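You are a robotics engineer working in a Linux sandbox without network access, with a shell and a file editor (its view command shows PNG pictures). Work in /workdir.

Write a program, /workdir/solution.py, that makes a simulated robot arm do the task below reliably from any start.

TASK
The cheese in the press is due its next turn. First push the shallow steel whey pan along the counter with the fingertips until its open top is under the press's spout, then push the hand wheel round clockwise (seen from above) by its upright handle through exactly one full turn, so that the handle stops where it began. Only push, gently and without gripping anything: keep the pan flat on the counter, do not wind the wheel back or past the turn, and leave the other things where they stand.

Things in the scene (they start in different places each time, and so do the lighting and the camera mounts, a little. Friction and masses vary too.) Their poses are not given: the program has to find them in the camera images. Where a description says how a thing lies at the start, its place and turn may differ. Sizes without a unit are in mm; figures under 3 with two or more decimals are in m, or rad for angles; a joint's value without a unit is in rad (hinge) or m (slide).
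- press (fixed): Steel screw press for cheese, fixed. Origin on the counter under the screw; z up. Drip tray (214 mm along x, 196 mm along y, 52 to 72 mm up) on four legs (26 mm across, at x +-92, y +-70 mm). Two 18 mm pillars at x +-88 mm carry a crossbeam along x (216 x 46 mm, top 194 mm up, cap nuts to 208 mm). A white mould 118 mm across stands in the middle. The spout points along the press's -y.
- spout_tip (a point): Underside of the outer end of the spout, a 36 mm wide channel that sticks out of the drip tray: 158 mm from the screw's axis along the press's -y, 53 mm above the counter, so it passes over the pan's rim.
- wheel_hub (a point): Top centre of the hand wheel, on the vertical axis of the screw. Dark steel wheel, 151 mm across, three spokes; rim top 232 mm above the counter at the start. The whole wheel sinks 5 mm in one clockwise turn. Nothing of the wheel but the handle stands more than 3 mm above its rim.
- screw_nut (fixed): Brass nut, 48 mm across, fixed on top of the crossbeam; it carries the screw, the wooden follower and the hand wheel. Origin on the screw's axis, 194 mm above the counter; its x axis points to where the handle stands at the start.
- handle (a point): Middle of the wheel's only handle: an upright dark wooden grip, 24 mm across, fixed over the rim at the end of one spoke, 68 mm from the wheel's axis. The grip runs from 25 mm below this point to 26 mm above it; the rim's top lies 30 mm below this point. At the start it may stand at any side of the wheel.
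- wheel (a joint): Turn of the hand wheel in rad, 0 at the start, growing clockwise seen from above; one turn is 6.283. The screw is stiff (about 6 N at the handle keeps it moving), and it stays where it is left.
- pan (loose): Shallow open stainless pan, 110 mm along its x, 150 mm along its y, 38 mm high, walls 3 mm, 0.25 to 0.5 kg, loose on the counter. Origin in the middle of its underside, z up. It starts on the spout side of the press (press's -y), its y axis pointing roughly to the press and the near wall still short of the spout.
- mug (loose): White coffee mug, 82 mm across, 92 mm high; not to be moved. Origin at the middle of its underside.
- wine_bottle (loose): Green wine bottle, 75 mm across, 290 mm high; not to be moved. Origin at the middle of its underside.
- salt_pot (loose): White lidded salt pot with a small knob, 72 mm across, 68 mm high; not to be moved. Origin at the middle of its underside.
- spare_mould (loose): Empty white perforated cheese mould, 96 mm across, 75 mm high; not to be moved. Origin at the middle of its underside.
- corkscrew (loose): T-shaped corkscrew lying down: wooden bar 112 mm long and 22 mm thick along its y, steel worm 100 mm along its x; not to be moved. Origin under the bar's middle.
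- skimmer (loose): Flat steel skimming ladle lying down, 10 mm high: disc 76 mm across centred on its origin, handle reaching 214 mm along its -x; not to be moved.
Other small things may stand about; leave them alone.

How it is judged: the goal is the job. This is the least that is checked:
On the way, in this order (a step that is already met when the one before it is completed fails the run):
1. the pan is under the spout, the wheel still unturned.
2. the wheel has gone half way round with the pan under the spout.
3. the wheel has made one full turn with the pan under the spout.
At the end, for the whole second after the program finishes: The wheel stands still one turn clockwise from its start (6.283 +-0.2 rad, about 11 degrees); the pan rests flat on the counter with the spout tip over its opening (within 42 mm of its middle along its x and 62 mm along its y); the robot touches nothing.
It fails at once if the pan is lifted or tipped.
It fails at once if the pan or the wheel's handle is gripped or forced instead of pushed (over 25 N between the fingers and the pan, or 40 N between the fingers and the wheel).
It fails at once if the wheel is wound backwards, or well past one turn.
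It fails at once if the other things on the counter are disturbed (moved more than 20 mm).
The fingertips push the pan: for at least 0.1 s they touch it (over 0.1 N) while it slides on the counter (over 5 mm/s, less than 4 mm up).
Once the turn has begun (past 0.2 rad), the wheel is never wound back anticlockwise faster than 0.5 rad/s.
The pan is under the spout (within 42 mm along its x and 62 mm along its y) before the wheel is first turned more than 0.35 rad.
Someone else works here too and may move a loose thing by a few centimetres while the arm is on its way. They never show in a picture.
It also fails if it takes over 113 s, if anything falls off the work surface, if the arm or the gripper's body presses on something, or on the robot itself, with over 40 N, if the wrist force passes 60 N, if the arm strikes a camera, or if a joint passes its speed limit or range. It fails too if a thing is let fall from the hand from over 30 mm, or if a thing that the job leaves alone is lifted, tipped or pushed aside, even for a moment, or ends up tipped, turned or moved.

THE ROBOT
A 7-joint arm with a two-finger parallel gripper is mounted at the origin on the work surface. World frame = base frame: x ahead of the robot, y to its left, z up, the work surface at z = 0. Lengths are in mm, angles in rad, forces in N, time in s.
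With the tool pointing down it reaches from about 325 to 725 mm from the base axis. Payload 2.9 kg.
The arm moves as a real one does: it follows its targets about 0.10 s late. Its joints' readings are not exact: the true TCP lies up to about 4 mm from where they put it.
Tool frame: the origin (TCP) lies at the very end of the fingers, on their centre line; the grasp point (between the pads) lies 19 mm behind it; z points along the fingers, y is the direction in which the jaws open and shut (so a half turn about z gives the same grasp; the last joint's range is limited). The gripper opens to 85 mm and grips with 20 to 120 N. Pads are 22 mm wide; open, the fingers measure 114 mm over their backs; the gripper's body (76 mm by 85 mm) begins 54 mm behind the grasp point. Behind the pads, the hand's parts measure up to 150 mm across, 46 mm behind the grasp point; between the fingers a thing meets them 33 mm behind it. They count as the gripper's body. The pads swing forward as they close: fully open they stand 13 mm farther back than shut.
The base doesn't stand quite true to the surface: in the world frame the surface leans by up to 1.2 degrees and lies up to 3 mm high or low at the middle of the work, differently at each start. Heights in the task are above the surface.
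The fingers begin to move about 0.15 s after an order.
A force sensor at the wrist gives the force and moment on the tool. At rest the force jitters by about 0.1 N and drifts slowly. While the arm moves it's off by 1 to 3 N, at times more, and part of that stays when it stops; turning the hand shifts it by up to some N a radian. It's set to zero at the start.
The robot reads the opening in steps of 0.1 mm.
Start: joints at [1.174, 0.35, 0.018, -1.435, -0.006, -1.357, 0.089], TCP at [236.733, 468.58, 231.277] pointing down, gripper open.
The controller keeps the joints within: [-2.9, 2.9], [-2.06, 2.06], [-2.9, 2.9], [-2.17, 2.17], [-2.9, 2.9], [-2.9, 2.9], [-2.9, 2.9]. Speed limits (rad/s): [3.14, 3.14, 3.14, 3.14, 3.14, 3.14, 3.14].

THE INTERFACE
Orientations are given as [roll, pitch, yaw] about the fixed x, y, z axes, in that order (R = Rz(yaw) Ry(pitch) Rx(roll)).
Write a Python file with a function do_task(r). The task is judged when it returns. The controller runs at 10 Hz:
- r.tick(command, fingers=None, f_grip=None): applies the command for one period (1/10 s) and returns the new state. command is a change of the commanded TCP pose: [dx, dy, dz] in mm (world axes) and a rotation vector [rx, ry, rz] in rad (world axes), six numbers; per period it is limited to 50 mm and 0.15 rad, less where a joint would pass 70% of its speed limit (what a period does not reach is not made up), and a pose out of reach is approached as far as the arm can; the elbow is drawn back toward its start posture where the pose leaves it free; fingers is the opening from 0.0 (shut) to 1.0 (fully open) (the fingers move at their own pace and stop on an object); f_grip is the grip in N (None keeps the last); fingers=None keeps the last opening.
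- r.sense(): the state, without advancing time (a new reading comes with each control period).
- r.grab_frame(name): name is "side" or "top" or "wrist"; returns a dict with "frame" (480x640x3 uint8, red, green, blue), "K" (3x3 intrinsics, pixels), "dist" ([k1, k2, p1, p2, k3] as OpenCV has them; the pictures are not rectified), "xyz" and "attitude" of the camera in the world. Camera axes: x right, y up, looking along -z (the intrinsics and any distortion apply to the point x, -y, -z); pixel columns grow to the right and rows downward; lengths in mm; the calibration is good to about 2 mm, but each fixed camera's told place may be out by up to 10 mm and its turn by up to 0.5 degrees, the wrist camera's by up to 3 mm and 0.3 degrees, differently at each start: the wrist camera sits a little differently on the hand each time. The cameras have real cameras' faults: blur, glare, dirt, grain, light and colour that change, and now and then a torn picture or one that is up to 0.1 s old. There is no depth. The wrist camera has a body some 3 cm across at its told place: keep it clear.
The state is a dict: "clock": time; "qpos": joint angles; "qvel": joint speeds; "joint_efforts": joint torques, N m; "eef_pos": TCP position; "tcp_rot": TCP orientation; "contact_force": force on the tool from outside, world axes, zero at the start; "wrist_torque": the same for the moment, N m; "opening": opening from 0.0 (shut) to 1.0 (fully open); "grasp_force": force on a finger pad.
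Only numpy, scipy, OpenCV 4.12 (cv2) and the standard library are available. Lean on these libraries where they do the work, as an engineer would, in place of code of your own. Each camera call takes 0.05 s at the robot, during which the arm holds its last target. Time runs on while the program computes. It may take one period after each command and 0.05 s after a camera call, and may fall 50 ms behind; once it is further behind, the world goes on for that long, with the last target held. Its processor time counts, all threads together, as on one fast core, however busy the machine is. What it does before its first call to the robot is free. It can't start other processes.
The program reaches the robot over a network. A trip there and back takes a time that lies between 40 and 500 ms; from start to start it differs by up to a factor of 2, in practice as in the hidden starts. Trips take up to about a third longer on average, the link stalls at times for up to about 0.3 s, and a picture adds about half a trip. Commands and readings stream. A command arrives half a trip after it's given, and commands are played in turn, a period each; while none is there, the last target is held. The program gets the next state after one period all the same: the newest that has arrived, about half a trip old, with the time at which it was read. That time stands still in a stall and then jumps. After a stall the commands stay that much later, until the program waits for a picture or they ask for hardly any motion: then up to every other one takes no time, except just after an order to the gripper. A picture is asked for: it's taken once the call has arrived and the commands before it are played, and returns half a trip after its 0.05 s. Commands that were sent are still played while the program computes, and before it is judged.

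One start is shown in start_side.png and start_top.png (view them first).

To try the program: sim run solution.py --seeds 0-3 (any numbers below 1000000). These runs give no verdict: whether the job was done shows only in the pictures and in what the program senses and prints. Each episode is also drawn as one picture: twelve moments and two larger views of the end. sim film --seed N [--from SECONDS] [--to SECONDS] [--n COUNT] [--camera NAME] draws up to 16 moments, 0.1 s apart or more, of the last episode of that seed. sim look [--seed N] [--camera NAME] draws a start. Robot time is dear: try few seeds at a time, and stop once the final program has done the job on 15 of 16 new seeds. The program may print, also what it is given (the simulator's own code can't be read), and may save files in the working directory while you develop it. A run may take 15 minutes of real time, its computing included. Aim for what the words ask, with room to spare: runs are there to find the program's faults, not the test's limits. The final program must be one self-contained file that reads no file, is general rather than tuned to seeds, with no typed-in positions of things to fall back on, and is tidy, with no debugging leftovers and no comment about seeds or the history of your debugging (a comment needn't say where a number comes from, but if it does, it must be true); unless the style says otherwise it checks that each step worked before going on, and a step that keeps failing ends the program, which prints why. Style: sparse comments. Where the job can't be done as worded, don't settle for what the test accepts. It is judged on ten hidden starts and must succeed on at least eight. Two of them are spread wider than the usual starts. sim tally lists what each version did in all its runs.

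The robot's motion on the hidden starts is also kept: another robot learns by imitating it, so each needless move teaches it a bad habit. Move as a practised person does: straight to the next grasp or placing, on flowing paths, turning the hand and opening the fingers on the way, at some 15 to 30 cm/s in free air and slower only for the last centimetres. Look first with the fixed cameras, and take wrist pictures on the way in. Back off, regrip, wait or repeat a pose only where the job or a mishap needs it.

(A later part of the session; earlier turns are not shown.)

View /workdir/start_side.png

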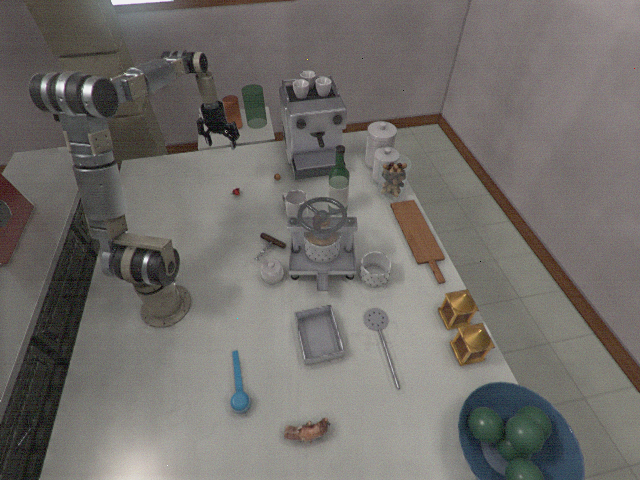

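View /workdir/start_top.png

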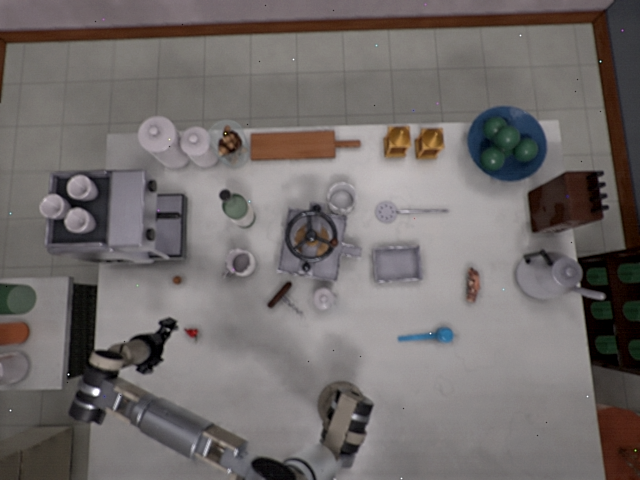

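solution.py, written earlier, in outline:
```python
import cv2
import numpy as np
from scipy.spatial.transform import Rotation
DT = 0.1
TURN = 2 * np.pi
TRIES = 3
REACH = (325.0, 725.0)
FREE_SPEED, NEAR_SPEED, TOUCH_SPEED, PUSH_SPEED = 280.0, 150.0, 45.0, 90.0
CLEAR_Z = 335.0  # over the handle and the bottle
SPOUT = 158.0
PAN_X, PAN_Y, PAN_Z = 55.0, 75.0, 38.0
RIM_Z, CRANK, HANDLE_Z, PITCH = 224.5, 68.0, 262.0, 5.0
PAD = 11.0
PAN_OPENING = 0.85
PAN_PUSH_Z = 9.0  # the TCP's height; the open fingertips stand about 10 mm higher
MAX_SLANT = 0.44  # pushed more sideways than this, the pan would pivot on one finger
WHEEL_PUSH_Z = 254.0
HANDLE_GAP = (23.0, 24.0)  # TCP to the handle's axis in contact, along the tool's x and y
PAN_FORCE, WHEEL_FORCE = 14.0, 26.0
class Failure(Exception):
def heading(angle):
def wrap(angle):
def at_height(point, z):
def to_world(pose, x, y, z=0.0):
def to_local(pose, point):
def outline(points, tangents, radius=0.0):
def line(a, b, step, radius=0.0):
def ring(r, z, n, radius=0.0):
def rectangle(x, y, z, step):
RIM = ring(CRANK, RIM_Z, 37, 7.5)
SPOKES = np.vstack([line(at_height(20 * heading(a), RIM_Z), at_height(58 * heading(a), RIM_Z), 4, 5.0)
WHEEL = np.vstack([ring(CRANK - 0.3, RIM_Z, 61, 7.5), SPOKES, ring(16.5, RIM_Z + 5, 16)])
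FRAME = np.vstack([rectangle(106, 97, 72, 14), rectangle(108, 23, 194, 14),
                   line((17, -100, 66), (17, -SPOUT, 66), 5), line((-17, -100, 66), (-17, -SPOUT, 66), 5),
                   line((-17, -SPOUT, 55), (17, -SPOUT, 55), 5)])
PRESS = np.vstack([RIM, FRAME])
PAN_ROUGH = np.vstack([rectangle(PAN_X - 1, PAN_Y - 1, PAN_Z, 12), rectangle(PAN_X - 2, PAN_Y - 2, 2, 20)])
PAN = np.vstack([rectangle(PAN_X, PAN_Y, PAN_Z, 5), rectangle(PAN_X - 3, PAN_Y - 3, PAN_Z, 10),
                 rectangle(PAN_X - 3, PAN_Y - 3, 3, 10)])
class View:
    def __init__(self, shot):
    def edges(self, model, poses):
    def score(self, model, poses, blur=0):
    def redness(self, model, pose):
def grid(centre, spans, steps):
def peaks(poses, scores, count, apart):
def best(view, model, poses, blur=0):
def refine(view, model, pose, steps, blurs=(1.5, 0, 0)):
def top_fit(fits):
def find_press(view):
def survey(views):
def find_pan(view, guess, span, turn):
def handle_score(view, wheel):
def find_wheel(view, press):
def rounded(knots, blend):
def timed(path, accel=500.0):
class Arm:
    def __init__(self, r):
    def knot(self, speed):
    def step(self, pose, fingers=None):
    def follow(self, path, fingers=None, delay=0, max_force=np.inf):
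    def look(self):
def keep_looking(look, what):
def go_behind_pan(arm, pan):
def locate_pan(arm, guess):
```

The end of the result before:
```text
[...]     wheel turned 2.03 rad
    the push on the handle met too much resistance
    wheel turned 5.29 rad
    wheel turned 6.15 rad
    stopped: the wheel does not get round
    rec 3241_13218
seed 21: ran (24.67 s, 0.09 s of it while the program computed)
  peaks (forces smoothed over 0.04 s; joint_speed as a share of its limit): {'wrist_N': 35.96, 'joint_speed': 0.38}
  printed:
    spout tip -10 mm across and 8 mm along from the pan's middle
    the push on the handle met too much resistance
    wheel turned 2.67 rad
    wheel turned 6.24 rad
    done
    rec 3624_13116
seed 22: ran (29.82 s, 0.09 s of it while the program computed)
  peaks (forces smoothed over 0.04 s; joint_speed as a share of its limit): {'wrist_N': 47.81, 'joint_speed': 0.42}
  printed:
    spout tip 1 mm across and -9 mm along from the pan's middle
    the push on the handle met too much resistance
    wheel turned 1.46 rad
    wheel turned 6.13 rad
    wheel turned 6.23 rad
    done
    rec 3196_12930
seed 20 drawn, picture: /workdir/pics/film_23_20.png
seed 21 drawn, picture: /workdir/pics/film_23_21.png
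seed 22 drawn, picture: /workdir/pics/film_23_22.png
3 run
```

```bash
cd /workdir; cat > dev/an.py <<'E'
import sys,glob,pickle; sys.path.insert(0,'.')
from solution import *
np.set_printoptions(suppress=True,precision=1,linewidth=200,floatmode='fixed')
d=pickle.load(open(f'data/r{sys.argv[1]}.pkl','rb'))
sh=d['shots']; p,q=survey([View(s[2]) for s in sh[:2]])
w=find_wheel(View(sh[3][2]),p); print('wheel',w,'%.2f'%w[3],[ (s[0],s[1]) for s in sh])
cmd=d['s0']['eef_pos']+np.cumsum([l[0][:3] for l in d['log']],0)
ck=np.array([l[1]['clock'] for l in d['log']])
i0,i1=sh[3][1],sh[4][1]
if len(sys.argv)>2: i0,i1=int(sys.argv[2]),int(sys.argv[3])
f0=d['log'][i0][1]['contact_force']
for i in range(i0,i1):
    s=d['log'][i][1]; e=s['eef_pos']-w[:3]; c=cmd[i]-w[:3]; a=np.arctan2(e[1],e[0]); f=s['contact_force']-f0
    ha=a-0.335; u=heading(ha); t=heading(ha-np.pi/2); yaw=s['tcp_rot'][2]
    print(i,'%.2f'%s['clock'],'ang %.2f r %.1f z %.1f | cmd ang %.2f r %.1f z %.1f | dir_in_hand %4.0f | Ft %5.1f Fr %5.1f Fz %5.1f'%(wrap(w[3]-a),np.hypot(*e[:2]),e[2],wrap(w[3]-np.arctan2(c[1],c[0])),np.hypot(*c[:2]),c[2],np.degrees(wrap(ha-np.pi/2-yaw)),-f@t,f@u,f[2]),'op %.3f g %.1f'%(s['opening'],s['grasp_force']))
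E
for k in 3241_13218 3624_13116 3196_12930; do python3 dev/an.py $k; done
```

```bash
cd /workdir; sim film --seed 22 --from 12 --to 16.5 --n 16 --camera wrist
```

```text
wheel [612.1  61.9   0.0   2.8] 2.83 [('top', 0), ('side', 0), ('wrist', 46), ('wrist', 98), ('wrist', 149), ('wrist', 206), ('wrist', 245)]
98 11.38 ang -1.72 r 97.5 z 335.3 | cmd ang -1.69 r 94.4 z 334.5 | dir_in_hand   73 | Ft   0.0 Fr   0.0 Fz   0.0 op 0.000 g 0.0
99 11.48 ang -1.72 r 96.9 z 335.3 | cmd ang -1.63 r 89.8 z 333.3 | dir_in_hand   73 | Ft   0.0 Fr   0.1 Fz  -0.6 op 0.000 g 0.0
100 11.58 ang -1.72 r 95.6 z 335.2 | cmd ang -1.51 r 83.0 z 331.3 | dir_in_hand   73 | Ft   0.8 Fr   0.0 Fz   0.7 op 0.000 g 0.0
101 11.68 ang -1.68 r 91.5 z 331.8 | cmd ang -1.35 r 76.7 z 328.9 | dir_in_hand   71 | Ft   0.5 Fr   0.3 Fz  -1.2 op 0.000 g 0.0
102 11.78 ang -1.59 r 85.5 z 330.4 | cmd ang -1.15 r 72.8 z 326.5 | dir_in_hand   66 | Ft  -0.9 Fr  -0.6 Fz  -0.1 op 0.000 g 0.0
103 11.88 ang -1.44 r 78.3 z 328.7 | cmd ang -0.95 r 71.9 z 324.1 | dir_in_hand   57 | Ft  -0.5 Fr  -1.0 Fz  -0.4 op 0.000 g 0.0
104 11.98 ang -1.26 r 72.8 z 326.6 | cmd ang -0.76 r 73.9 z 320.2 | dir_in_hand   47 | Ft  -0.3 Fr   0.5 Fz  -1.0 op 0.000 g 0.0
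105 12.08 ang -1.05 r 70.2 z 324.4 | cmd ang -0.61 r 77.2 z 311.4 | dir_in_hand   35 | Ft  -0.3 Fr   0.1 Fz   0.3 op 0.000 g 0.0
106 12.19 ang -0.83 r 70.9 z 321.1 | cmd ang -0.55 r 79.3 z 299.4 | dir_in_hand   22 | Ft  -0.3 Fr   0.2 Fz  -1.1 op 0.000 g 0.0
107 12.29 ang -0.66 r 73.3 z 314.9 | cmd ang -0.54 r 79.8 z 287.8 | dir_in_hand   13 | Ft   0.3 Fr   0.4 Fz   0.2 op 0.000 g 0.0
108 12.39 ang -0.54 r 76.0 z 304.7 | cmd ang -0.54 r 79.7 z 277.4 | dir_in_hand    6 | Ft  -0.3 Fr   0.9 Fz  -0.6 op 0.000 g 0.0
109 12.49 ang -0.47 r 77.3 z 293.0 | cmd ang -0.53 r 79.3 z 268.4 | dir_in_hand    1 | Ft  -1.0 Fr   1.6 Fz  -1.4 op 0.000 g 0.0
110 12.58 ang -0.48 r 78.0 z 283.3 | cmd ang -0.51 r 78.5 z 260.7 | dir_in_hand    2 | Ft   0.3 Fr   0.8 Fz  -0.6 op 0.000 g 0.0
111 12.68 ang -0.51 r 78.5 z 275.2 | cmd ang -0.47 r 76.9 z 255.0 | dir_in_hand    4 | Ft   0.5 Fr   0.4 Fz  -1.4 op 0.000 g 0.0
112 12.78 ang -0.57 r 79.1 z 267.8 | cmd ang -0.41 r 74.6 z 253.9 | dir_in_hand    8 | Ft  -0.1 Fr   0.0 Fz  -1.2 op 0.000 g 0.0
113 12.88 ang -0.57 r 79.5 z 261.4 | cmd ang -0.35 r 72.7 z 253.9 | dir_in_hand    8 | Ft   1.2 Fr   0.4 Fz  -0.9 op 0.000 g 0.0
114 12.98 ang -0.48 r 76.4 z 256.8 | cmd ang -0.28 r 72.2 z 253.9 | dir_in_hand    3 | Ft   0.6 Fr  -0.7 Fz   0.4 op 0.000 g 0.0
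115 13.08 ang -0.36 r 75.1 z 253.4 | cmd ang -0.21 r 72.2 z 253.8 | dir_in_hand   -4 | Ft  -0.8 Fr   0.7 Fz  -0.7 op 0.000 g 0.0
116 13.18 ang -0.32 r 74.8 z 252.4 | cmd ang -0.13 r 72.2 z 253.7 | dir_in_hand   -7 | Ft   3.9 Fr   3.0 Fz  -0.8 op -0.000 g 2.5
117 13.28 ang -0.33 r 72.8 z 253.0 | cmd ang -0.03 r 72.2 z 253.7 | dir_in_hand   -6 | Ft   2.0 Fr  -0.4 Fz   0.2 op 0.000 g 0.0
118 13.38 ang -0.28 r 72.1 z 253.3 | cmd ang 0.08 r 72.3 z 253.6 | dir_in_hand   -9 | Ft   8.0 Fr   1.5 Fz  -1.1 op -0.000 g 3.6
119 13.48 ang -0.18 r 71.2 z 253.1 | cmd ang 0.20 r 72.3 z 253.5 | dir_in_hand  -14 | Ft   6.9 Fr  -0.8 Fz  -1.5 op -0.000 g 3.2
120 13.57 ang -0.09 r 70.2 z 253.0 | cmd ang 0.33 r 72.3 z 253.4 | dir_in_hand  -19 | Ft   6.3 Fr  -1.4 Fz  -2.7 op -0.000 g 3.4
121 13.68 ang 0.03 r 68.7 z 252.8 | cmd ang 0.45 r 72.4 z 253.3 | dir_in_hand  -26 | Ft   7.4 Fr  -2.9 Fz  -3.0 op 0.000 g 3.7
122 13.79 ang 0.16 r 67.1 z 252.7 | cmd ang 0.58 r 72.4 z 253.2 | dir_in_hand  -33 | Ft   6.6 Fr  -5.8 Fz  -3.1 op 0.000 g 4.0
123 13.88 ang 0.27 r 65.6 z 252.6 | cmd ang 0.70 r 72.4 z 253.1 | dir_in_hand  -40 | Ft   6.4 Fr  -6.9 Fz  -3.8 op 0.000 g 4.2
124 13.98 ang 0.40 r 63.9 z 252.5 | cmd ang 0.83 r 72.4 z 253.0 | dir_in_hand  -47 | Ft   6.0 Fr  -8.2 Fz  -3.4 op 0.000 g 4.5
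125 14.09 ang 0.54 r 62.0 z 252.4 | cmd ang 0.95 r 72.4 z 252.9 | dir_in_hand  -55 | Ft   6.0 Fr  -9.3 Fz  -3.6 op 0.000 g 4.8
126 14.18 ang 0.66 r 60.3 z 252.4 | cmd ang 1.07 r 72.3 z 252.8 | dir_in_hand  -62 | Ft   6.2 Fr -11.4 Fz  -2.7 op 0.000 g 5.0
127 14.29 ang 0.81 r 58.3 z 252.3 | cmd ang 1.20 r 72.3 z 252.7 | dir_in_hand  -70 | Ft   6.9 Fr -12.2 Fz  -2.6 op 0.000 g 5.5
128 14.38 ang 0.94 r 56.8 z 252.3 | cmd ang 1.32 r 72.2 z 252.6 | dir_in_hand  -77 | Ft   5.5 Fr -16.2 Fz  -1.4 op -0.000 g 8.7
129 14.47 ang 1.06 r 55.1 z 252.3 | cmd ang 1.45 r 72.1 z 252.5 | dir_in_hand  -84 | Ft   6.2 Fr -21.0 Fz   0.8 op -0.000 g 11.4
130 14.55 ang 1.17 r 53.5 z 252.3 | cmd ang 1.57 r 72.1 z 252.4 | dir_in_hand  -90 | Ft   6.8 Fr -24.3 Fz   0.2 op -0.000 g 12.7
131 14.68 ang 1.37 r 50.7 z 252.3 | cmd ang 1.70 r 72.0 z 252.3 | dir_in_hand -102 | Ft   5.0 Fr -30.5 Fz   4.2 op -0.000 g 15.4
132 14.79 ang 1.49 r 49.2 z 252.3 | cmd ang 1.66 r 72.0 z 253.2 | dir_in_hand -109 | Ft   5.5 Fr -35.5 Fz   3.1 op -0.000 g 17.8
133 14.89 ang 1.64 r 47.4 z 252.4 | cmd ang 1.60 r 72.4 z 256.5 | dir_in_hand -117 | Ft   4.0 Fr -40.8 Fz   5.8 op -0.000 g 20.3
134 14.97 ang 1.75 r 46.3 z 252.3 | cmd ang 1.57 r 72.6 z 265.1 | dir_in_hand -123 | Ft  -0.5 Fr -41.7 Fz   5.0 op -0.000 g 20.8
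135 15.09 ang 1.75 r 46.3 z 252.3 | cmd ang 1.56 r 72.7 z 275.2 | dir_in_hand -123 | Ft  -0.5 Fr -41.1 Fz   3.2 op -0.000 g 20.0
136 15.19 ang 1.74 r 46.2 z 252.8 | cmd ang 1.56 r 72.7 z 286.4 | dir_in_hand -122 | Ft  -7.0 Fr -32.8 Fz  -8.2 op -0.000 g 14.6
137 15.28 ang 1.69 r 47.5 z 255.2 | cmd ang 1.56 r 72.6 z 298.6 | dir_in_hand -120 | Ft  -2.5 Fr -23.6 Fz -15.2 op -0.000 g 9.3
138 15.38 ang 1.60 r 67.6 z 267.4 | cmd ang 1.56 r 69.0 z 311.2 | dir_in_hand -116 | Ft  -0.4 Fr   1.3 Fz   0.5 op -0.000 g 0.0
139 15.47 ang 1.53 r 81.9 z 279.9 | cmd ang 1.58 r 59.8 z 320.1 | dir_in_hand -113 | Ft   4.2 Fr   4.1 Fz  -0.6 op 0.000 g 0.0
140 15.59 ang 1.54 r 79.8 z 295.9 | cmd ang 1.61 r 46.0 z 324.3 | dir_in_hand -113 | Ft   1.0 Fr   0.3 Fz  -0.5 op 0.000 g 0.0
141 15.68 ang 1.55 r 74.2 z 306.1 | cmd ang 1.67 r 31.6 z 326.6 | dir_in_hand -114 | Ft  -0.6 Fr  -0.2 Fz  -1.2 op 0.000 g 0.0
142 15.78 ang 1.56 r 64.6 z 314.6 | cmd ang 1.85 r 17.5 z 329.0 | dir_in_hand -115 | Ft  -0.2 Fr  -0.5 Fz  -1.8 op 0.000 g 0.0
143 15.88 ang 1.60 r 51.8 z 323.9 | cmd ang 2.78 r 6.7 z 331.4 | dir_in_hand -117 | Ft   1.1 Fr   1.3 Fz   0.3 op 0.000 g 0.0
144 15.98 ang 1.67 r 34.3 z 327.9 | cmd ang -2.23 r 12.2 z 333.3 | dir_in_hand -121 | Ft  -0.4 Fr   1.3 Fz  -0.3 op 0.000 g 0.0
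145 16.09 ang 2.00 r 14.3 z 330.3 | cmd ang -2.03 r 18.7 z 334.5 | dir_in_hand -140 | Ft   1.8 Fr   0.3 Fz  -2.0 op 0.000 g 0.0
146 16.19 ang -2.51 r 11.5 z 332.7 | cmd ang -1.99 r 21.0 z 334.9 | dir_in_hand  119 | Ft  -0.2 Fr   0.4 Fz  -1.9 op 0.000 g 0.0
147 16.29 ang -2.07 r 18.6 z 334.6 | cmd ang -1.99 r 21.0 z 334.9 | dir_in_hand   94 | Ft  -0.6 Fr   0.8 Fz  -0.3 op 0.000 g 0.0
148 16.39 ang -2.02 r 19.0 z 335.1 | cmd ang -1.99 r 21.0 z 334.9 | dir_in_hand   91 | Ft  -0.2 Fr   0.1 Fz   0.2 op 0.000 g 0.0
wheel [587.4 116.5  -2.5   3.7] 3.70 [('top', 0), ('side', 0), ('wrist', 45), ('wrist', 97), ('wrist', 151), ('wrist', 215)]
97 11.01 ang -0.93 r 94.2 z 343.0 | cmd ang -0.85 r 92.3 z 336.0 | dir_in_hand   75 | Ft   0.0 Fr   0.0 Fz   0.0 op 0.000 g 0.0
98 11.11 ang -0.94 r 94.9 z 343.0 | cmd ang -0.79 r 88.9 z 332.2 | dir_in_hand   75 | Ft   0.4 Fr   0.1 Fz   0.1 op 0.000 g 0.0
99 11.19 ang -0.94 r 95.7 z 343.0 | cmd ang -0.69 r 84.1 z 325.7 | dir_in_hand   76 | Ft   0.4 Fr  -0.1 Fz  -0.4 op 0.000 g 0.0
100 11.30 ang -0.91 r 95.0 z 338.5 | cmd ang -0.60 r 81.1 z 314.5 | dir_in_hand   75 | Ft   1.9 Fr   0.9 Fz  -1.4 op 0.000 g 0.0
101 11.41 ang -0.84 r 86.9 z 332.8 | cmd ang -0.56 r 80.0 z 301.7 | dir_in_hand   70 | Ft   0.2 Fr   0.3 Fz   0.6 op 0.000 g 0.0
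102 11.51 ang -0.73 r 78.6 z 324.6 | cmd ang -0.55 r 79.7 z 289.8 | dir_in_hand   63 | Ft  -1.1 Fr   0.3 Fz  -0.9 op 0.000 g 0.0
103 11.61 ang -0.65 r 72.7 z 313.1 | cmd ang -0.55 r 79.7 z 279.3 | dir_in_hand   58 | Ft  -1.3 Fr  -1.7 Fz  -0.3 op 0.000 g 0.0
104 11.71 ang -0.62 r 73.1 z 300.8 | cmd ang -0.54 r 79.4 z 270.1 | dir_in_hand   57 | Ft   0.7 Fr  -0.5 Fz  -1.4 op 0.000 g 0.0
105 11.80 ang -0.61 r 72.8 z 290.3 | cmd ang -0.53 r 78.7 z 262.2 | dir_in_hand   56 | Ft   0.6 Fr   0.1 Fz   0.8 op 0.000 g 0.0
106 11.91 ang -0.61 r 74.2 z 279.7 | cmd ang -0.50 r 77.3 z 256.0 | dir_in_hand   56 | Ft   0.3 Fr  -0.1 Fz  -1.0 op 0.000 g 0.0
107 12.00 ang -0.61 r 75.5 z 271.9 | cmd ang -0.44 r 75.0 z 253.8 | dir_in_hand   56 | Ft  -0.3 Fr  -0.4 Fz   0.0 op 0.000 g 0.0
108 12.11 ang -0.60 r 77.3 z 264.7 | cmd ang -0.37 r 73.0 z 253.8 | dir_in_hand   56 | Ft   0.5 Fr  -0.2 Fz   0.3 op 0.000 g 0.0
109 12.21 ang -0.58 r 78.2 z 260.7 | cmd ang -0.31 r 72.0 z 253.8 | dir_in_hand   55 | Ft   0.8 Fr   0.2 Fz  -0.2 op 0.000 g 0.0
110 12.29 ang -0.52 r 74.2 z 259.8 | cmd ang -0.24 r 71.9 z 253.7 | dir_in_hand   52 | Ft   1.0 Fr   0.2 Fz   0.2 op 0.000 g 0.0
111 12.41 ang -0.40 r 67.4 z 259.7 | cmd ang -0.16 r 71.9 z 253.6 | dir_in_hand   44 | Ft   1.5 Fr  -0.7 Fz  -1.1 op -0.000 g 2.7
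112 12.51 ang -0.40 r 67.8 z 259.9 | cmd ang -0.07 r 71.8 z 253.6 | dir_in_hand   45 | Ft   4.8 Fr  -3.9 Fz  -1.8 op -0.000 g 2.0
113 12.61 ang -0.36 r 72.1 z 260.0 | cmd ang 0.03 r 71.8 z 253.5 | dir_in_hand   43 | Ft   3.9 Fr  -0.3 Fz  -0.6 op -0.000 g 1.1
114 12.71 ang -0.28 r 71.2 z 260.1 | cmd ang 0.15 r 71.8 z 253.4 | dir_in_hand   38 | Ft   5.8 Fr  -2.1 Fz  -1.4 op -0.000 g 2.8
115 12.80 ang -0.19 r 70.2 z 260.1 | cmd ang 0.28 r 71.7 z 253.3 | dir_in_hand   34 | Ft   6.0 Fr  -2.2 Fz  -1.3 op -0.000 g 3.3
116 12.91 ang -0.08 r 68.8 z 260.0 | cmd ang 0.40 r 71.7 z 253.2 | dir_in_hand   27 | Ft   7.3 Fr  -3.6 Fz  -1.2 op -0.000 g 3.3
117 13.01 ang 0.04 r 67.3 z 259.9 | cmd ang 0.52 r 71.7 z 253.1 | dir_in_hand   20 | Ft   6.2 Fr  -4.8 Fz  -2.0 op -0.000 g 3.3
118 13.10 ang 0.15 r 66.0 z 259.8 | cmd ang 0.65 r 71.7 z 253.0 | dir_in_hand   14 | Ft   5.6 Fr  -6.4 Fz  -2.9 op -0.000 g 3.5
119 13.21 ang 0.28 r 64.5 z 259.7 | cmd ang 0.77 r 71.7 z 252.9 | dir_in_hand    6 | Ft   6.6 Fr  -7.1 Fz  -1.6 op -0.000 g 3.4
120 13.31 ang 0.42 r 64.4 z 259.6 | cmd ang 0.90 r 71.7 z 252.8 | dir_in_hand   -1 | Ft   6.3 Fr  -5.7 Fz  -2.0 op -0.000 g 3.1
121 13.41 ang 0.56 r 64.8 z 259.6 | cmd ang 1.02 r 71.7 z 252.7 | dir_in_hand   -9 | Ft   4.9 Fr  -5.5 Fz  -3.3 op -0.000 g 3.3
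122 13.51 ang 0.68 r 63.8 z 259.5 | cmd ang 1.14 r 71.8 z 252.6 | dir_in_hand  -16 | Ft   5.7 Fr  -7.2 Fz  -4.3 op -0.000 g 3.7
123 13.61 ang 0.80 r 62.4 z 259.4 | cmd ang 1.27 r 71.8 z 252.5 | dir_in_hand  -23 | Ft   6.8 Fr  -8.5 Fz  -4.7 op 0.000 g 4.2
124 13.71 ang 0.92 r 61.2 z 259.3 | cmd ang 1.39 r 71.8 z 252.4 | dir_in_hand  -30 | Ft   6.8 Fr -10.8 Fz  -5.1 op 0.000 g 4.9
125 13.80 ang 1.03 r 59.9 z 259.1 | cmd ang 1.51 r 71.9 z 252.3 | dir_in_hand  -36 | Ft   5.0 Fr -10.9 Fz  -6.0 op 0.000 g 5.4
126 13.91 ang 1.18 r 58.1 z 258.8 | cmd ang 1.64 r 71.9 z 252.2 | dir_in_hand  -44 | Ft   5.5 Fr -11.5 Fz  -5.1 op 0.000 g 6.1
127 14.01 ang 1.31 r 56.5 z 258.6 | cmd ang 1.76 r 71.9 z 252.1 | dir_in_hand  -52 | Ft   5.3 Fr -13.0 Fz  -5.4 op 0.000 g 6.8
128 14.10 ang 1.44 r 54.9 z 258.4 | cmd ang 1.88 r 71.9 z 252.0 | dir_in_hand  -59 | Ft   5.7 Fr -14.2 Fz  -5.1 op 0.000 g 7.3
129 14.21 ang 1.60 r 53.1 z 258.1 | cmd ang 2.01 r 71.9 z 251.9 | dir_in_hand  -68 | Ft   4.6 Fr -16.1 Fz  -4.9 op 0.000 g 8.1
130 14.31 ang 1.75 r 51.5 z 257.9 | cmd ang 2.13 r 71.9 z 251.8 | dir_in_hand  -77 | Ft   5.5 Fr -19.7 Fz  -4.6 op 0.000 g 9.6
131 14.41 ang 1.90 r 50.0 z 257.7 | cmd ang 2.25 r 71.9 z 251.7 | dir_in_hand  -86 | Ft   3.9 Fr -24.1 Fz  -5.5 op -0.000 g 11.3
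132 14.51 ang 2.06 r 48.7 z 257.6 | cmd ang 2.38 r 71.9 z 251.6 | dir_in_hand  -94 | Ft   1.7 Fr -26.4 Fz  -3.8 op -0.000 g 12.7
133 14.61 ang 2.22 r 47.5 z 257.4 | cmd ang 2.35 r 71.9 z 252.4 | dir_in_hand -104 | Ft   0.3 Fr -30.2 Fz  -4.3 op -0.000 g 14.4
134 14.71 ang 2.39 r 46.5 z 257.2 | cmd ang 2.28 r 72.2 z 255.3 | dir_in_hand -113 | Ft  -1.4 Fr -35.5 Fz  -1.9 op -0.000 g 16.1
135 14.81 ang 2.46 r 46.1 z 257.2 | cmd ang 2.25 r 72.5 z 263.1 | dir_in_hand -117 | Ft  -2.8 Fr -36.4 Fz  -2.7 op -0.000 g 18.0
136 14.90 ang 2.46 r 46.1 z 257.2 | cmd ang 2.24 r 72.6 z 272.6 | dir_in_hand -117 | Ft  -3.8 Fr -35.3 Fz  -4.0 op -0.000 g 17.7
137 15.01 ang 2.45 r 45.9 z 257.6 | cmd ang 2.24 r 72.6 z 283.0 | dir_in_hand -116 | Ft -11.0 Fr -25.5 Fz -18.6 op -0.000 g 12.9
138 15.10 ang 2.40 r 46.5 z 260.6 | cmd ang 2.24 r 72.6 z 294.3 | dir_in_hand -114 | Ft  -7.8 Fr -21.4 Fz -20.4 op 0.000 g 11.0
139 15.20 ang 2.31 r 50.3 z 269.2 | cmd ang 2.24 r 71.6 z 306.4 | dir_in_hand -109 | Ft   6.6 Fr -20.6 Fz -15.9 op -0.000 g 9.0
140 15.31 ang 2.32 r 69.2 z 286.4 | cmd ang 2.24 r 66.0 z 317.5 | dir_in_hand -111 | Ft  -4.1 Fr   3.5 Fz  -0.4 op -0.000 g 0.0
141 15.41 ang 2.25 r 80.6 z 300.2 | cmd ang 2.23 r 55.3 z 324.4 | dir_in_hand -108 | Ft   0.7 Fr   1.6 Fz  -0.6 op 0.000 g 0.0
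142 15.51 ang 2.26 r 76.5 z 312.0 | cmd ang 2.21 r 41.5 z 327.3 | dir_in_hand -108 | Ft  -0.2 Fr  -0.0 Fz   0.3 op 0.000 g 0.0
143 15.61 ang 2.26 r 69.7 z 322.6 | cmd ang 2.18 r 27.6 z 329.6 | dir_in_hand -108 | Ft   0.2 Fr   1.3 Fz   0.1 op 0.000 g 0.0
144 15.71 ang 2.29 r 56.7 z 330.4 | cmd ang 2.07 r 13.8 z 331.8 | dir_in_hand -110 | Ft  -1.9 Fr   2.0 Fz   0.6 op 0.000 g 0.0
145 15.81 ang 2.36 r 39.8 z 335.8 | cmd ang 0.56 r 2.8 z 334.1 | dir_in_hand -114 | Ft  -1.7 Fr   0.6 Fz   1.0 op 0.000 g 0.0
146 15.89 ang 2.40 r 25.8 z 337.2 | cmd ang -0.62 r 11.7 z 335.9 | dir_in_hand -116 | Ft  -1.0 Fr   1.8 Fz   0.2 op 0.000 g 0.0
147 16.01 ang 2.77 r 7.8 z 339.1 | cmd ang -0.71 r 18.1 z 336.9 | dir_in_hand -137 | Ft   0.0 Fr   0.5 Fz  -0.8 op 0.000 g 0.0
148 16.11 ang -1.37 r 9.8 z 341.0 | cmd ang -0.73 r 20.3 z 337.3 | dir_in_hand  101 | Ft   0.8 Fr   0.9 Fz  -0.5 op 0.000 g 0.0
149 16.20 ang -1.12 r 19.5 z 342.5 | cmd ang -0.73 r 20.3 z 337.3 | dir_in_hand   86 | Ft   0.8 Fr  -0.0 Fz  -0.8 op 0.000 g 0.0
150 16.30 ang -1.06 r 21.9 z 343.1 | cmd ang -0.73 r 20.3 z 337.3 | dir_in_hand   83 | Ft   1.1 Fr   0.6 Fz  -0.4 op 0.000 g 0.0
wheel [468.2 103.5  -5.0   2.2] 2.19 [('top', 0), ('side', 0), ('wrist', 44), ('wrist', 96), ('wrist', 145), ('wrist', 222), ('wrist', 256)]
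96 11.40 ang -2.58 r 91.7 z 340.7 | cmd ang -2.52 r 87.4 z 339.5 | dir_in_hand   71 | Ft   0.0 Fr   0.0 Fz   0.0 op 0.000 g 0.0
97 11.49 ang -2.58 r 92.0 z 340.7 | cmd ang -2.47 r 81.2 z 338.4 | dir_in_hand   71 | Ft   0.2 Fr  -0.2 Fz  -0.3 op 0.000 g 0.0
98 11.60 ang -2.57 r 92.1 z 340.7 | cmd ang -2.37 r 71.5 z 336.6 | dir_in_hand   71 | Ft   0.1 Fr  -0.2 Fz  -0.2 op 0.000 g 0.0
99 11.70 ang -2.57 r 91.9 z 341.0 | cmd ang -2.22 r 61.0 z 334.4 | dir_in_hand   71 | Ft   0.7 Fr  -0.1 Fz   0.3 op 0.000 g 0.0
100 11.80 ang -2.53 r 90.7 z 340.2 | cmd ang -2.00 r 52.5 z 332.3 | dir_in_hand   69 | Ft   2.6 Fr   1.9 Fz  -0.1 op 0.000 g 0.0
101 11.90 ang -2.44 r 78.7 z 338.0 | cmd ang -1.72 r 47.3 z 330.1 | dir_in_hand   64 | Ft   1.0 Fr   0.6 Fz   1.4 op 0.000 g 0.0
102 12.00 ang -2.31 r 65.5 z 335.7 | cmd ang -1.41 r 46.5 z 327.9 | dir_in_hand   56 | Ft   0.2 Fr   0.2 Fz  -0.6 op 0.000 g 0.0
103 12.10 ang -2.10 r 53.1 z 333.4 | cmd ang -1.11 r 50.1 z 325.7 | dir_in_hand   44 | Ft  -0.6 Fr   0.1 Fz  -0.4 op 0.000 g 0.0
104 12.18 ang -1.85 r 45.6 z 331.6 | cmd ang -0.87 r 57.5 z 323.5 | dir_in_hand   29 | Ft  -0.8 Fr  -1.3 Fz   0.3 op 0.000 g 0.0
105 12.29 ang -1.44 r 42.3 z 329.3 | cmd ang -0.70 r 67.0 z 319.6 | dir_in_hand    5 | Ft   0.8 Fr  -1.0 Fz  -0.2 op 0.000 g 0.0
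106 12.40 ang -1.10 r 46.3 z 327.1 | cmd ang -0.60 r 75.2 z 310.7 | dir_in_hand  -14 | Ft   0.4 Fr   0.4 Fz   0.1 op 0.000 g 0.0
107 12.50 ang -0.85 r 53.8 z 324.7 | cmd ang -0.56 r 79.3 z 298.8 | dir_in_hand  -29 | Ft   0.0 Fr   0.8 Fz   0.4 op 0.000 g 0.0
108 12.60 ang -0.68 r 63.3 z 320.7 | cmd ang -0.55 r 80.1 z 287.2 | dir_in_hand  -39 | Ft  -0.7 Fr   0.5 Fz   0.3 op 0.000 g 0.0
109 12.70 ang -0.59 r 70.9 z 312.4 | cmd ang -0.55 r 80.0 z 276.9 | dir_in_hand  -44 | Ft  -0.3 Fr   0.8 Fz  -0.4 op 0.000 g 0.0
110 12.80 ang -0.54 r 75.7 z 300.9 | cmd ang -0.54 r 79.6 z 268.0 | dir_in_hand  -46 | Ft  -0.4 Fr   0.1 Fz  -0.3 op 0.000 g 0.0
111 12.89 ang -0.54 r 76.8 z 291.5 | cmd ang -0.52 r 78.8 z 260.4 | dir_in_hand  -46 | Ft   0.2 Fr   0.5 Fz  -0.1 op 0.000 g 0.0
112 13.00 ang -0.55 r 76.1 z 280.6 | cmd ang -0.48 r 77.1 z 254.8 | dir_in_hand  -45 | Ft   0.3 Fr   0.4 Fz  -0.3 op 0.000 g 0.0
113 13.10 ang -0.55 r 75.3 z 270.9 | cmd ang -0.42 r 74.7 z 253.9 | dir_in_hand  -45 | Ft   0.4 Fr   0.2 Fz  -0.9 op 0.000 g 0.0
114 13.20 ang -0.53 r 74.2 z 262.7 | cmd ang -0.36 r 72.8 z 253.9 | dir_in_hand  -46 | Ft   0.1 Fr   0.1 Fz  -0.8 op 0.000 g 0.0
115 13.29 ang -0.50 r 72.8 z 257.1 | cmd ang -0.29 r 72.3 z 253.9 | dir_in_hand  -48 | Ft   0.2 Fr   0.2 Fz   0.6 op 0.000 g 0.0
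116 13.39 ang -0.46 r 72.4 z 252.2 | cmd ang -0.22 r 72.3 z 253.8 | dir_in_hand  -50 | Ft  -0.0 Fr   0.6 Fz  -1.3 op 0.000 g 0.0
117 13.50 ang -0.39 r 70.1 z 252.2 | cmd ang -0.14 r 72.3 z 253.7 | dir_in_hand  -55 | Ft  -0.0 Fr  -0.1 Fz  -0.5 op 0.000 g 0.0
118 13.60 ang -0.35 r 67.9 z 252.0 | cmd ang -0.04 r 72.3 z 253.7 | dir_in_hand  -57 | Ft   6.6 Fr   2.0 Fz  -0.9 op -0.000 g 2.6
119 13.70 ang -0.31 r 63.9 z 252.0 | cmd ang 0.07 r 72.3 z 253.6 | dir_in_hand  -59 | Ft   5.2 Fr   1.0 Fz  -0.1 op -0.000 g 3.3
120 13.80 ang -0.23 r 62.6 z 251.8 | cmd ang 0.20 r 72.3 z 253.5 | dir_in_hand  -63 | Ft   6.6 Fr  -1.0 Fz  -0.6 op -0.000 g 3.7
121 13.90 ang -0.13 r 61.1 z 251.7 | cmd ang 0.32 r 72.3 z 253.4 | dir_in_hand  -68 | Ft   7.4 Fr  -4.2 Fz  -0.7 op -0.000 g 3.8
122 13.99 ang -0.02 r 59.3 z 251.6 | cmd ang 0.44 r 72.2 z 253.3 | dir_in_hand  -74 | Ft   6.6 Fr  -4.9 Fz  -1.4 op -0.000 g 4.2
123 14.10 ang 0.12 r 56.9 z 251.4 | cmd ang 0.57 r 72.2 z 253.2 | dir_in_hand  -83 | Ft   6.8 Fr  -6.9 Fz  -2.0 op -0.000 g 4.9
124 14.20 ang 0.27 r 54.9 z 251.2 | cmd ang 0.69 r 72.1 z 253.1 | dir_in_hand  -91 | Ft   7.4 Fr -13.0 Fz  -0.9 op -0.000 g 7.2
125 14.29 ang 0.40 r 53.0 z 251.1 | cmd ang 0.82 r 72.0 z 253.0 | dir_in_hand  -98 | Ft   6.9 Fr -17.8 Fz  -2.3 op -0.000 g 9.4
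126 14.39 ang 0.55 r 51.1 z 250.9 | cmd ang 0.94 r 72.0 z 252.9 | dir_in_hand -107 | Ft   5.7 Fr -22.9 Fz   0.8 op -0.000 g 11.2
127 14.50 ang 0.72 r 49.1 z 250.8 | cmd ang 1.07 r 71.9 z 252.8 | dir_in_hand -117 | Ft   4.6 Fr -27.5 Fz   2.9 op -0.000 g 13.4
128 14.60 ang 0.88 r 47.4 z 250.6 | cmd ang 1.03 r 71.9 z 253.7 | dir_in_hand -126 | Ft   2.7 Fr -33.8 Fz   5.6 op -0.000 g 15.8
129 14.70 ang 1.05 r 45.9 z 250.5 | cmd ang 0.97 r 72.3 z 257.1 | dir_in_hand -135 | Ft   1.0 Fr -41.7 Fz   8.3 op -0.000 g 18.7
130 14.80 ang 1.20 r 44.7 z 250.4 | cmd ang 0.94 r 72.5 z 265.7 | dir_in_hand -144 | Ft  -3.2 Fr -46.8 Fz  12.4 op -0.002 g 20.8
131 14.90 ang 1.22 r 44.4 z 250.5 | cmd ang 0.93 r 72.6 z 275.8 | dir_in_hand -145 | Ft  -3.9 Fr -44.7 Fz   7.8 op -0.002 g 19.5
132 15.00 ang 1.22 r 44.3 z 250.8 | cmd ang 0.93 r 72.6 z 286.9 | dir_in_hand -144 | Ft  -9.7 Fr -36.4 Fz  -3.2 op -0.000 g 14.2
133 15.10 ang 1.13 r 49.7 z 254.7 | cmd ang 0.93 r 72.6 z 299.0 | dir_in_hand -140 | Ft   1.6 Fr -19.2 Fz  -8.2 op -0.000 g 7.7
134 15.20 ang 1.05 r 59.0 z 264.7 | cmd ang 0.94 r 70.9 z 311.9 | dir_in_hand -136 | Ft   4.3 Fr  -7.6 Fz  -7.9 op -0.000 g 4.3
135 15.29 ang 1.05 r 68.9 z 277.2 | cmd ang 0.98 r 64.2 z 322.6 | dir_in_hand -136 | Ft  -1.4 Fr   5.2 Fz  -1.7 op -0.000 g 0.0
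136 15.40 ang 1.00 r 72.9 z 292.9 | cmd ang 1.08 r 52.8 z 328.5 | dir_in_hand -134 | Ft   0.6 Fr   0.1 Fz   0.8 op 0.000 g 0.0
137 15.50 ang 1.02 r 71.2 z 306.0 | cmd ang 1.26 r 40.8 z 331.1 | dir_in_hand -135 | Ft   0.3 Fr   0.9 Fz   0.2 op 0.000 g 0.0
138 15.60 ang 1.03 r 67.3 z 317.6 | cmd ang 1.57 r 31.0 z 333.7 | dir_in_hand -136 | Ft   1.4 Fr   0.5 Fz   1.0 op 0.000 g 0.0
139 15.70 ang 1.12 r 57.4 z 325.7 | cmd ang 2.06 r 26.3 z 336.2 | dir_in_hand -141 | Ft   0.2 Fr   0.6 Fz  -0.4 op 0.000 g 0.0
140 15.80 ang 1.30 r 45.0 z 329.9 | cmd ang 2.50 r 28.1 z 338.2 | dir_in_hand -151 | Ft   0.1 Fr   0.8 Fz  -0.3 op 0.000 g 0.0
141 15.88 ang 1.54 r 36.4 z 332.5 | cmd ang 2.72 r 31.5 z 339.5 | dir_in_hand -165 | Ft   1.2 Fr  -0.4 Fz   0.0 op 0.000 g 0.0
142 15.99 ang 2.01 r 30.3 z 335.3 | cmd ang 2.78 r 32.9 z 339.9 | dir_in_hand  168 | Ft  -0.0 Fr  -0.1 Fz  -0.3 op 0.000 g 0.0
143 16.10 ang 2.51 r 32.6 z 337.9 | cmd ang 2.78 r 32.9 z 339.9 | dir_in_hand  140 | Ft  -1.0 Fr   0.1 Fz   1.1 op 0.000 g 0.0
144 16.20 ang 2.82 r 39.4 z 339.5 | cmd ang 2.78 r 32.9 z 339.9 | dir_in_hand  122 | Ft  -2.0 Fr   0.8 Fz  -0.7 op 0.000 g 0.0
```

```text
picture: /workdir/pics/part_0_22.png
```

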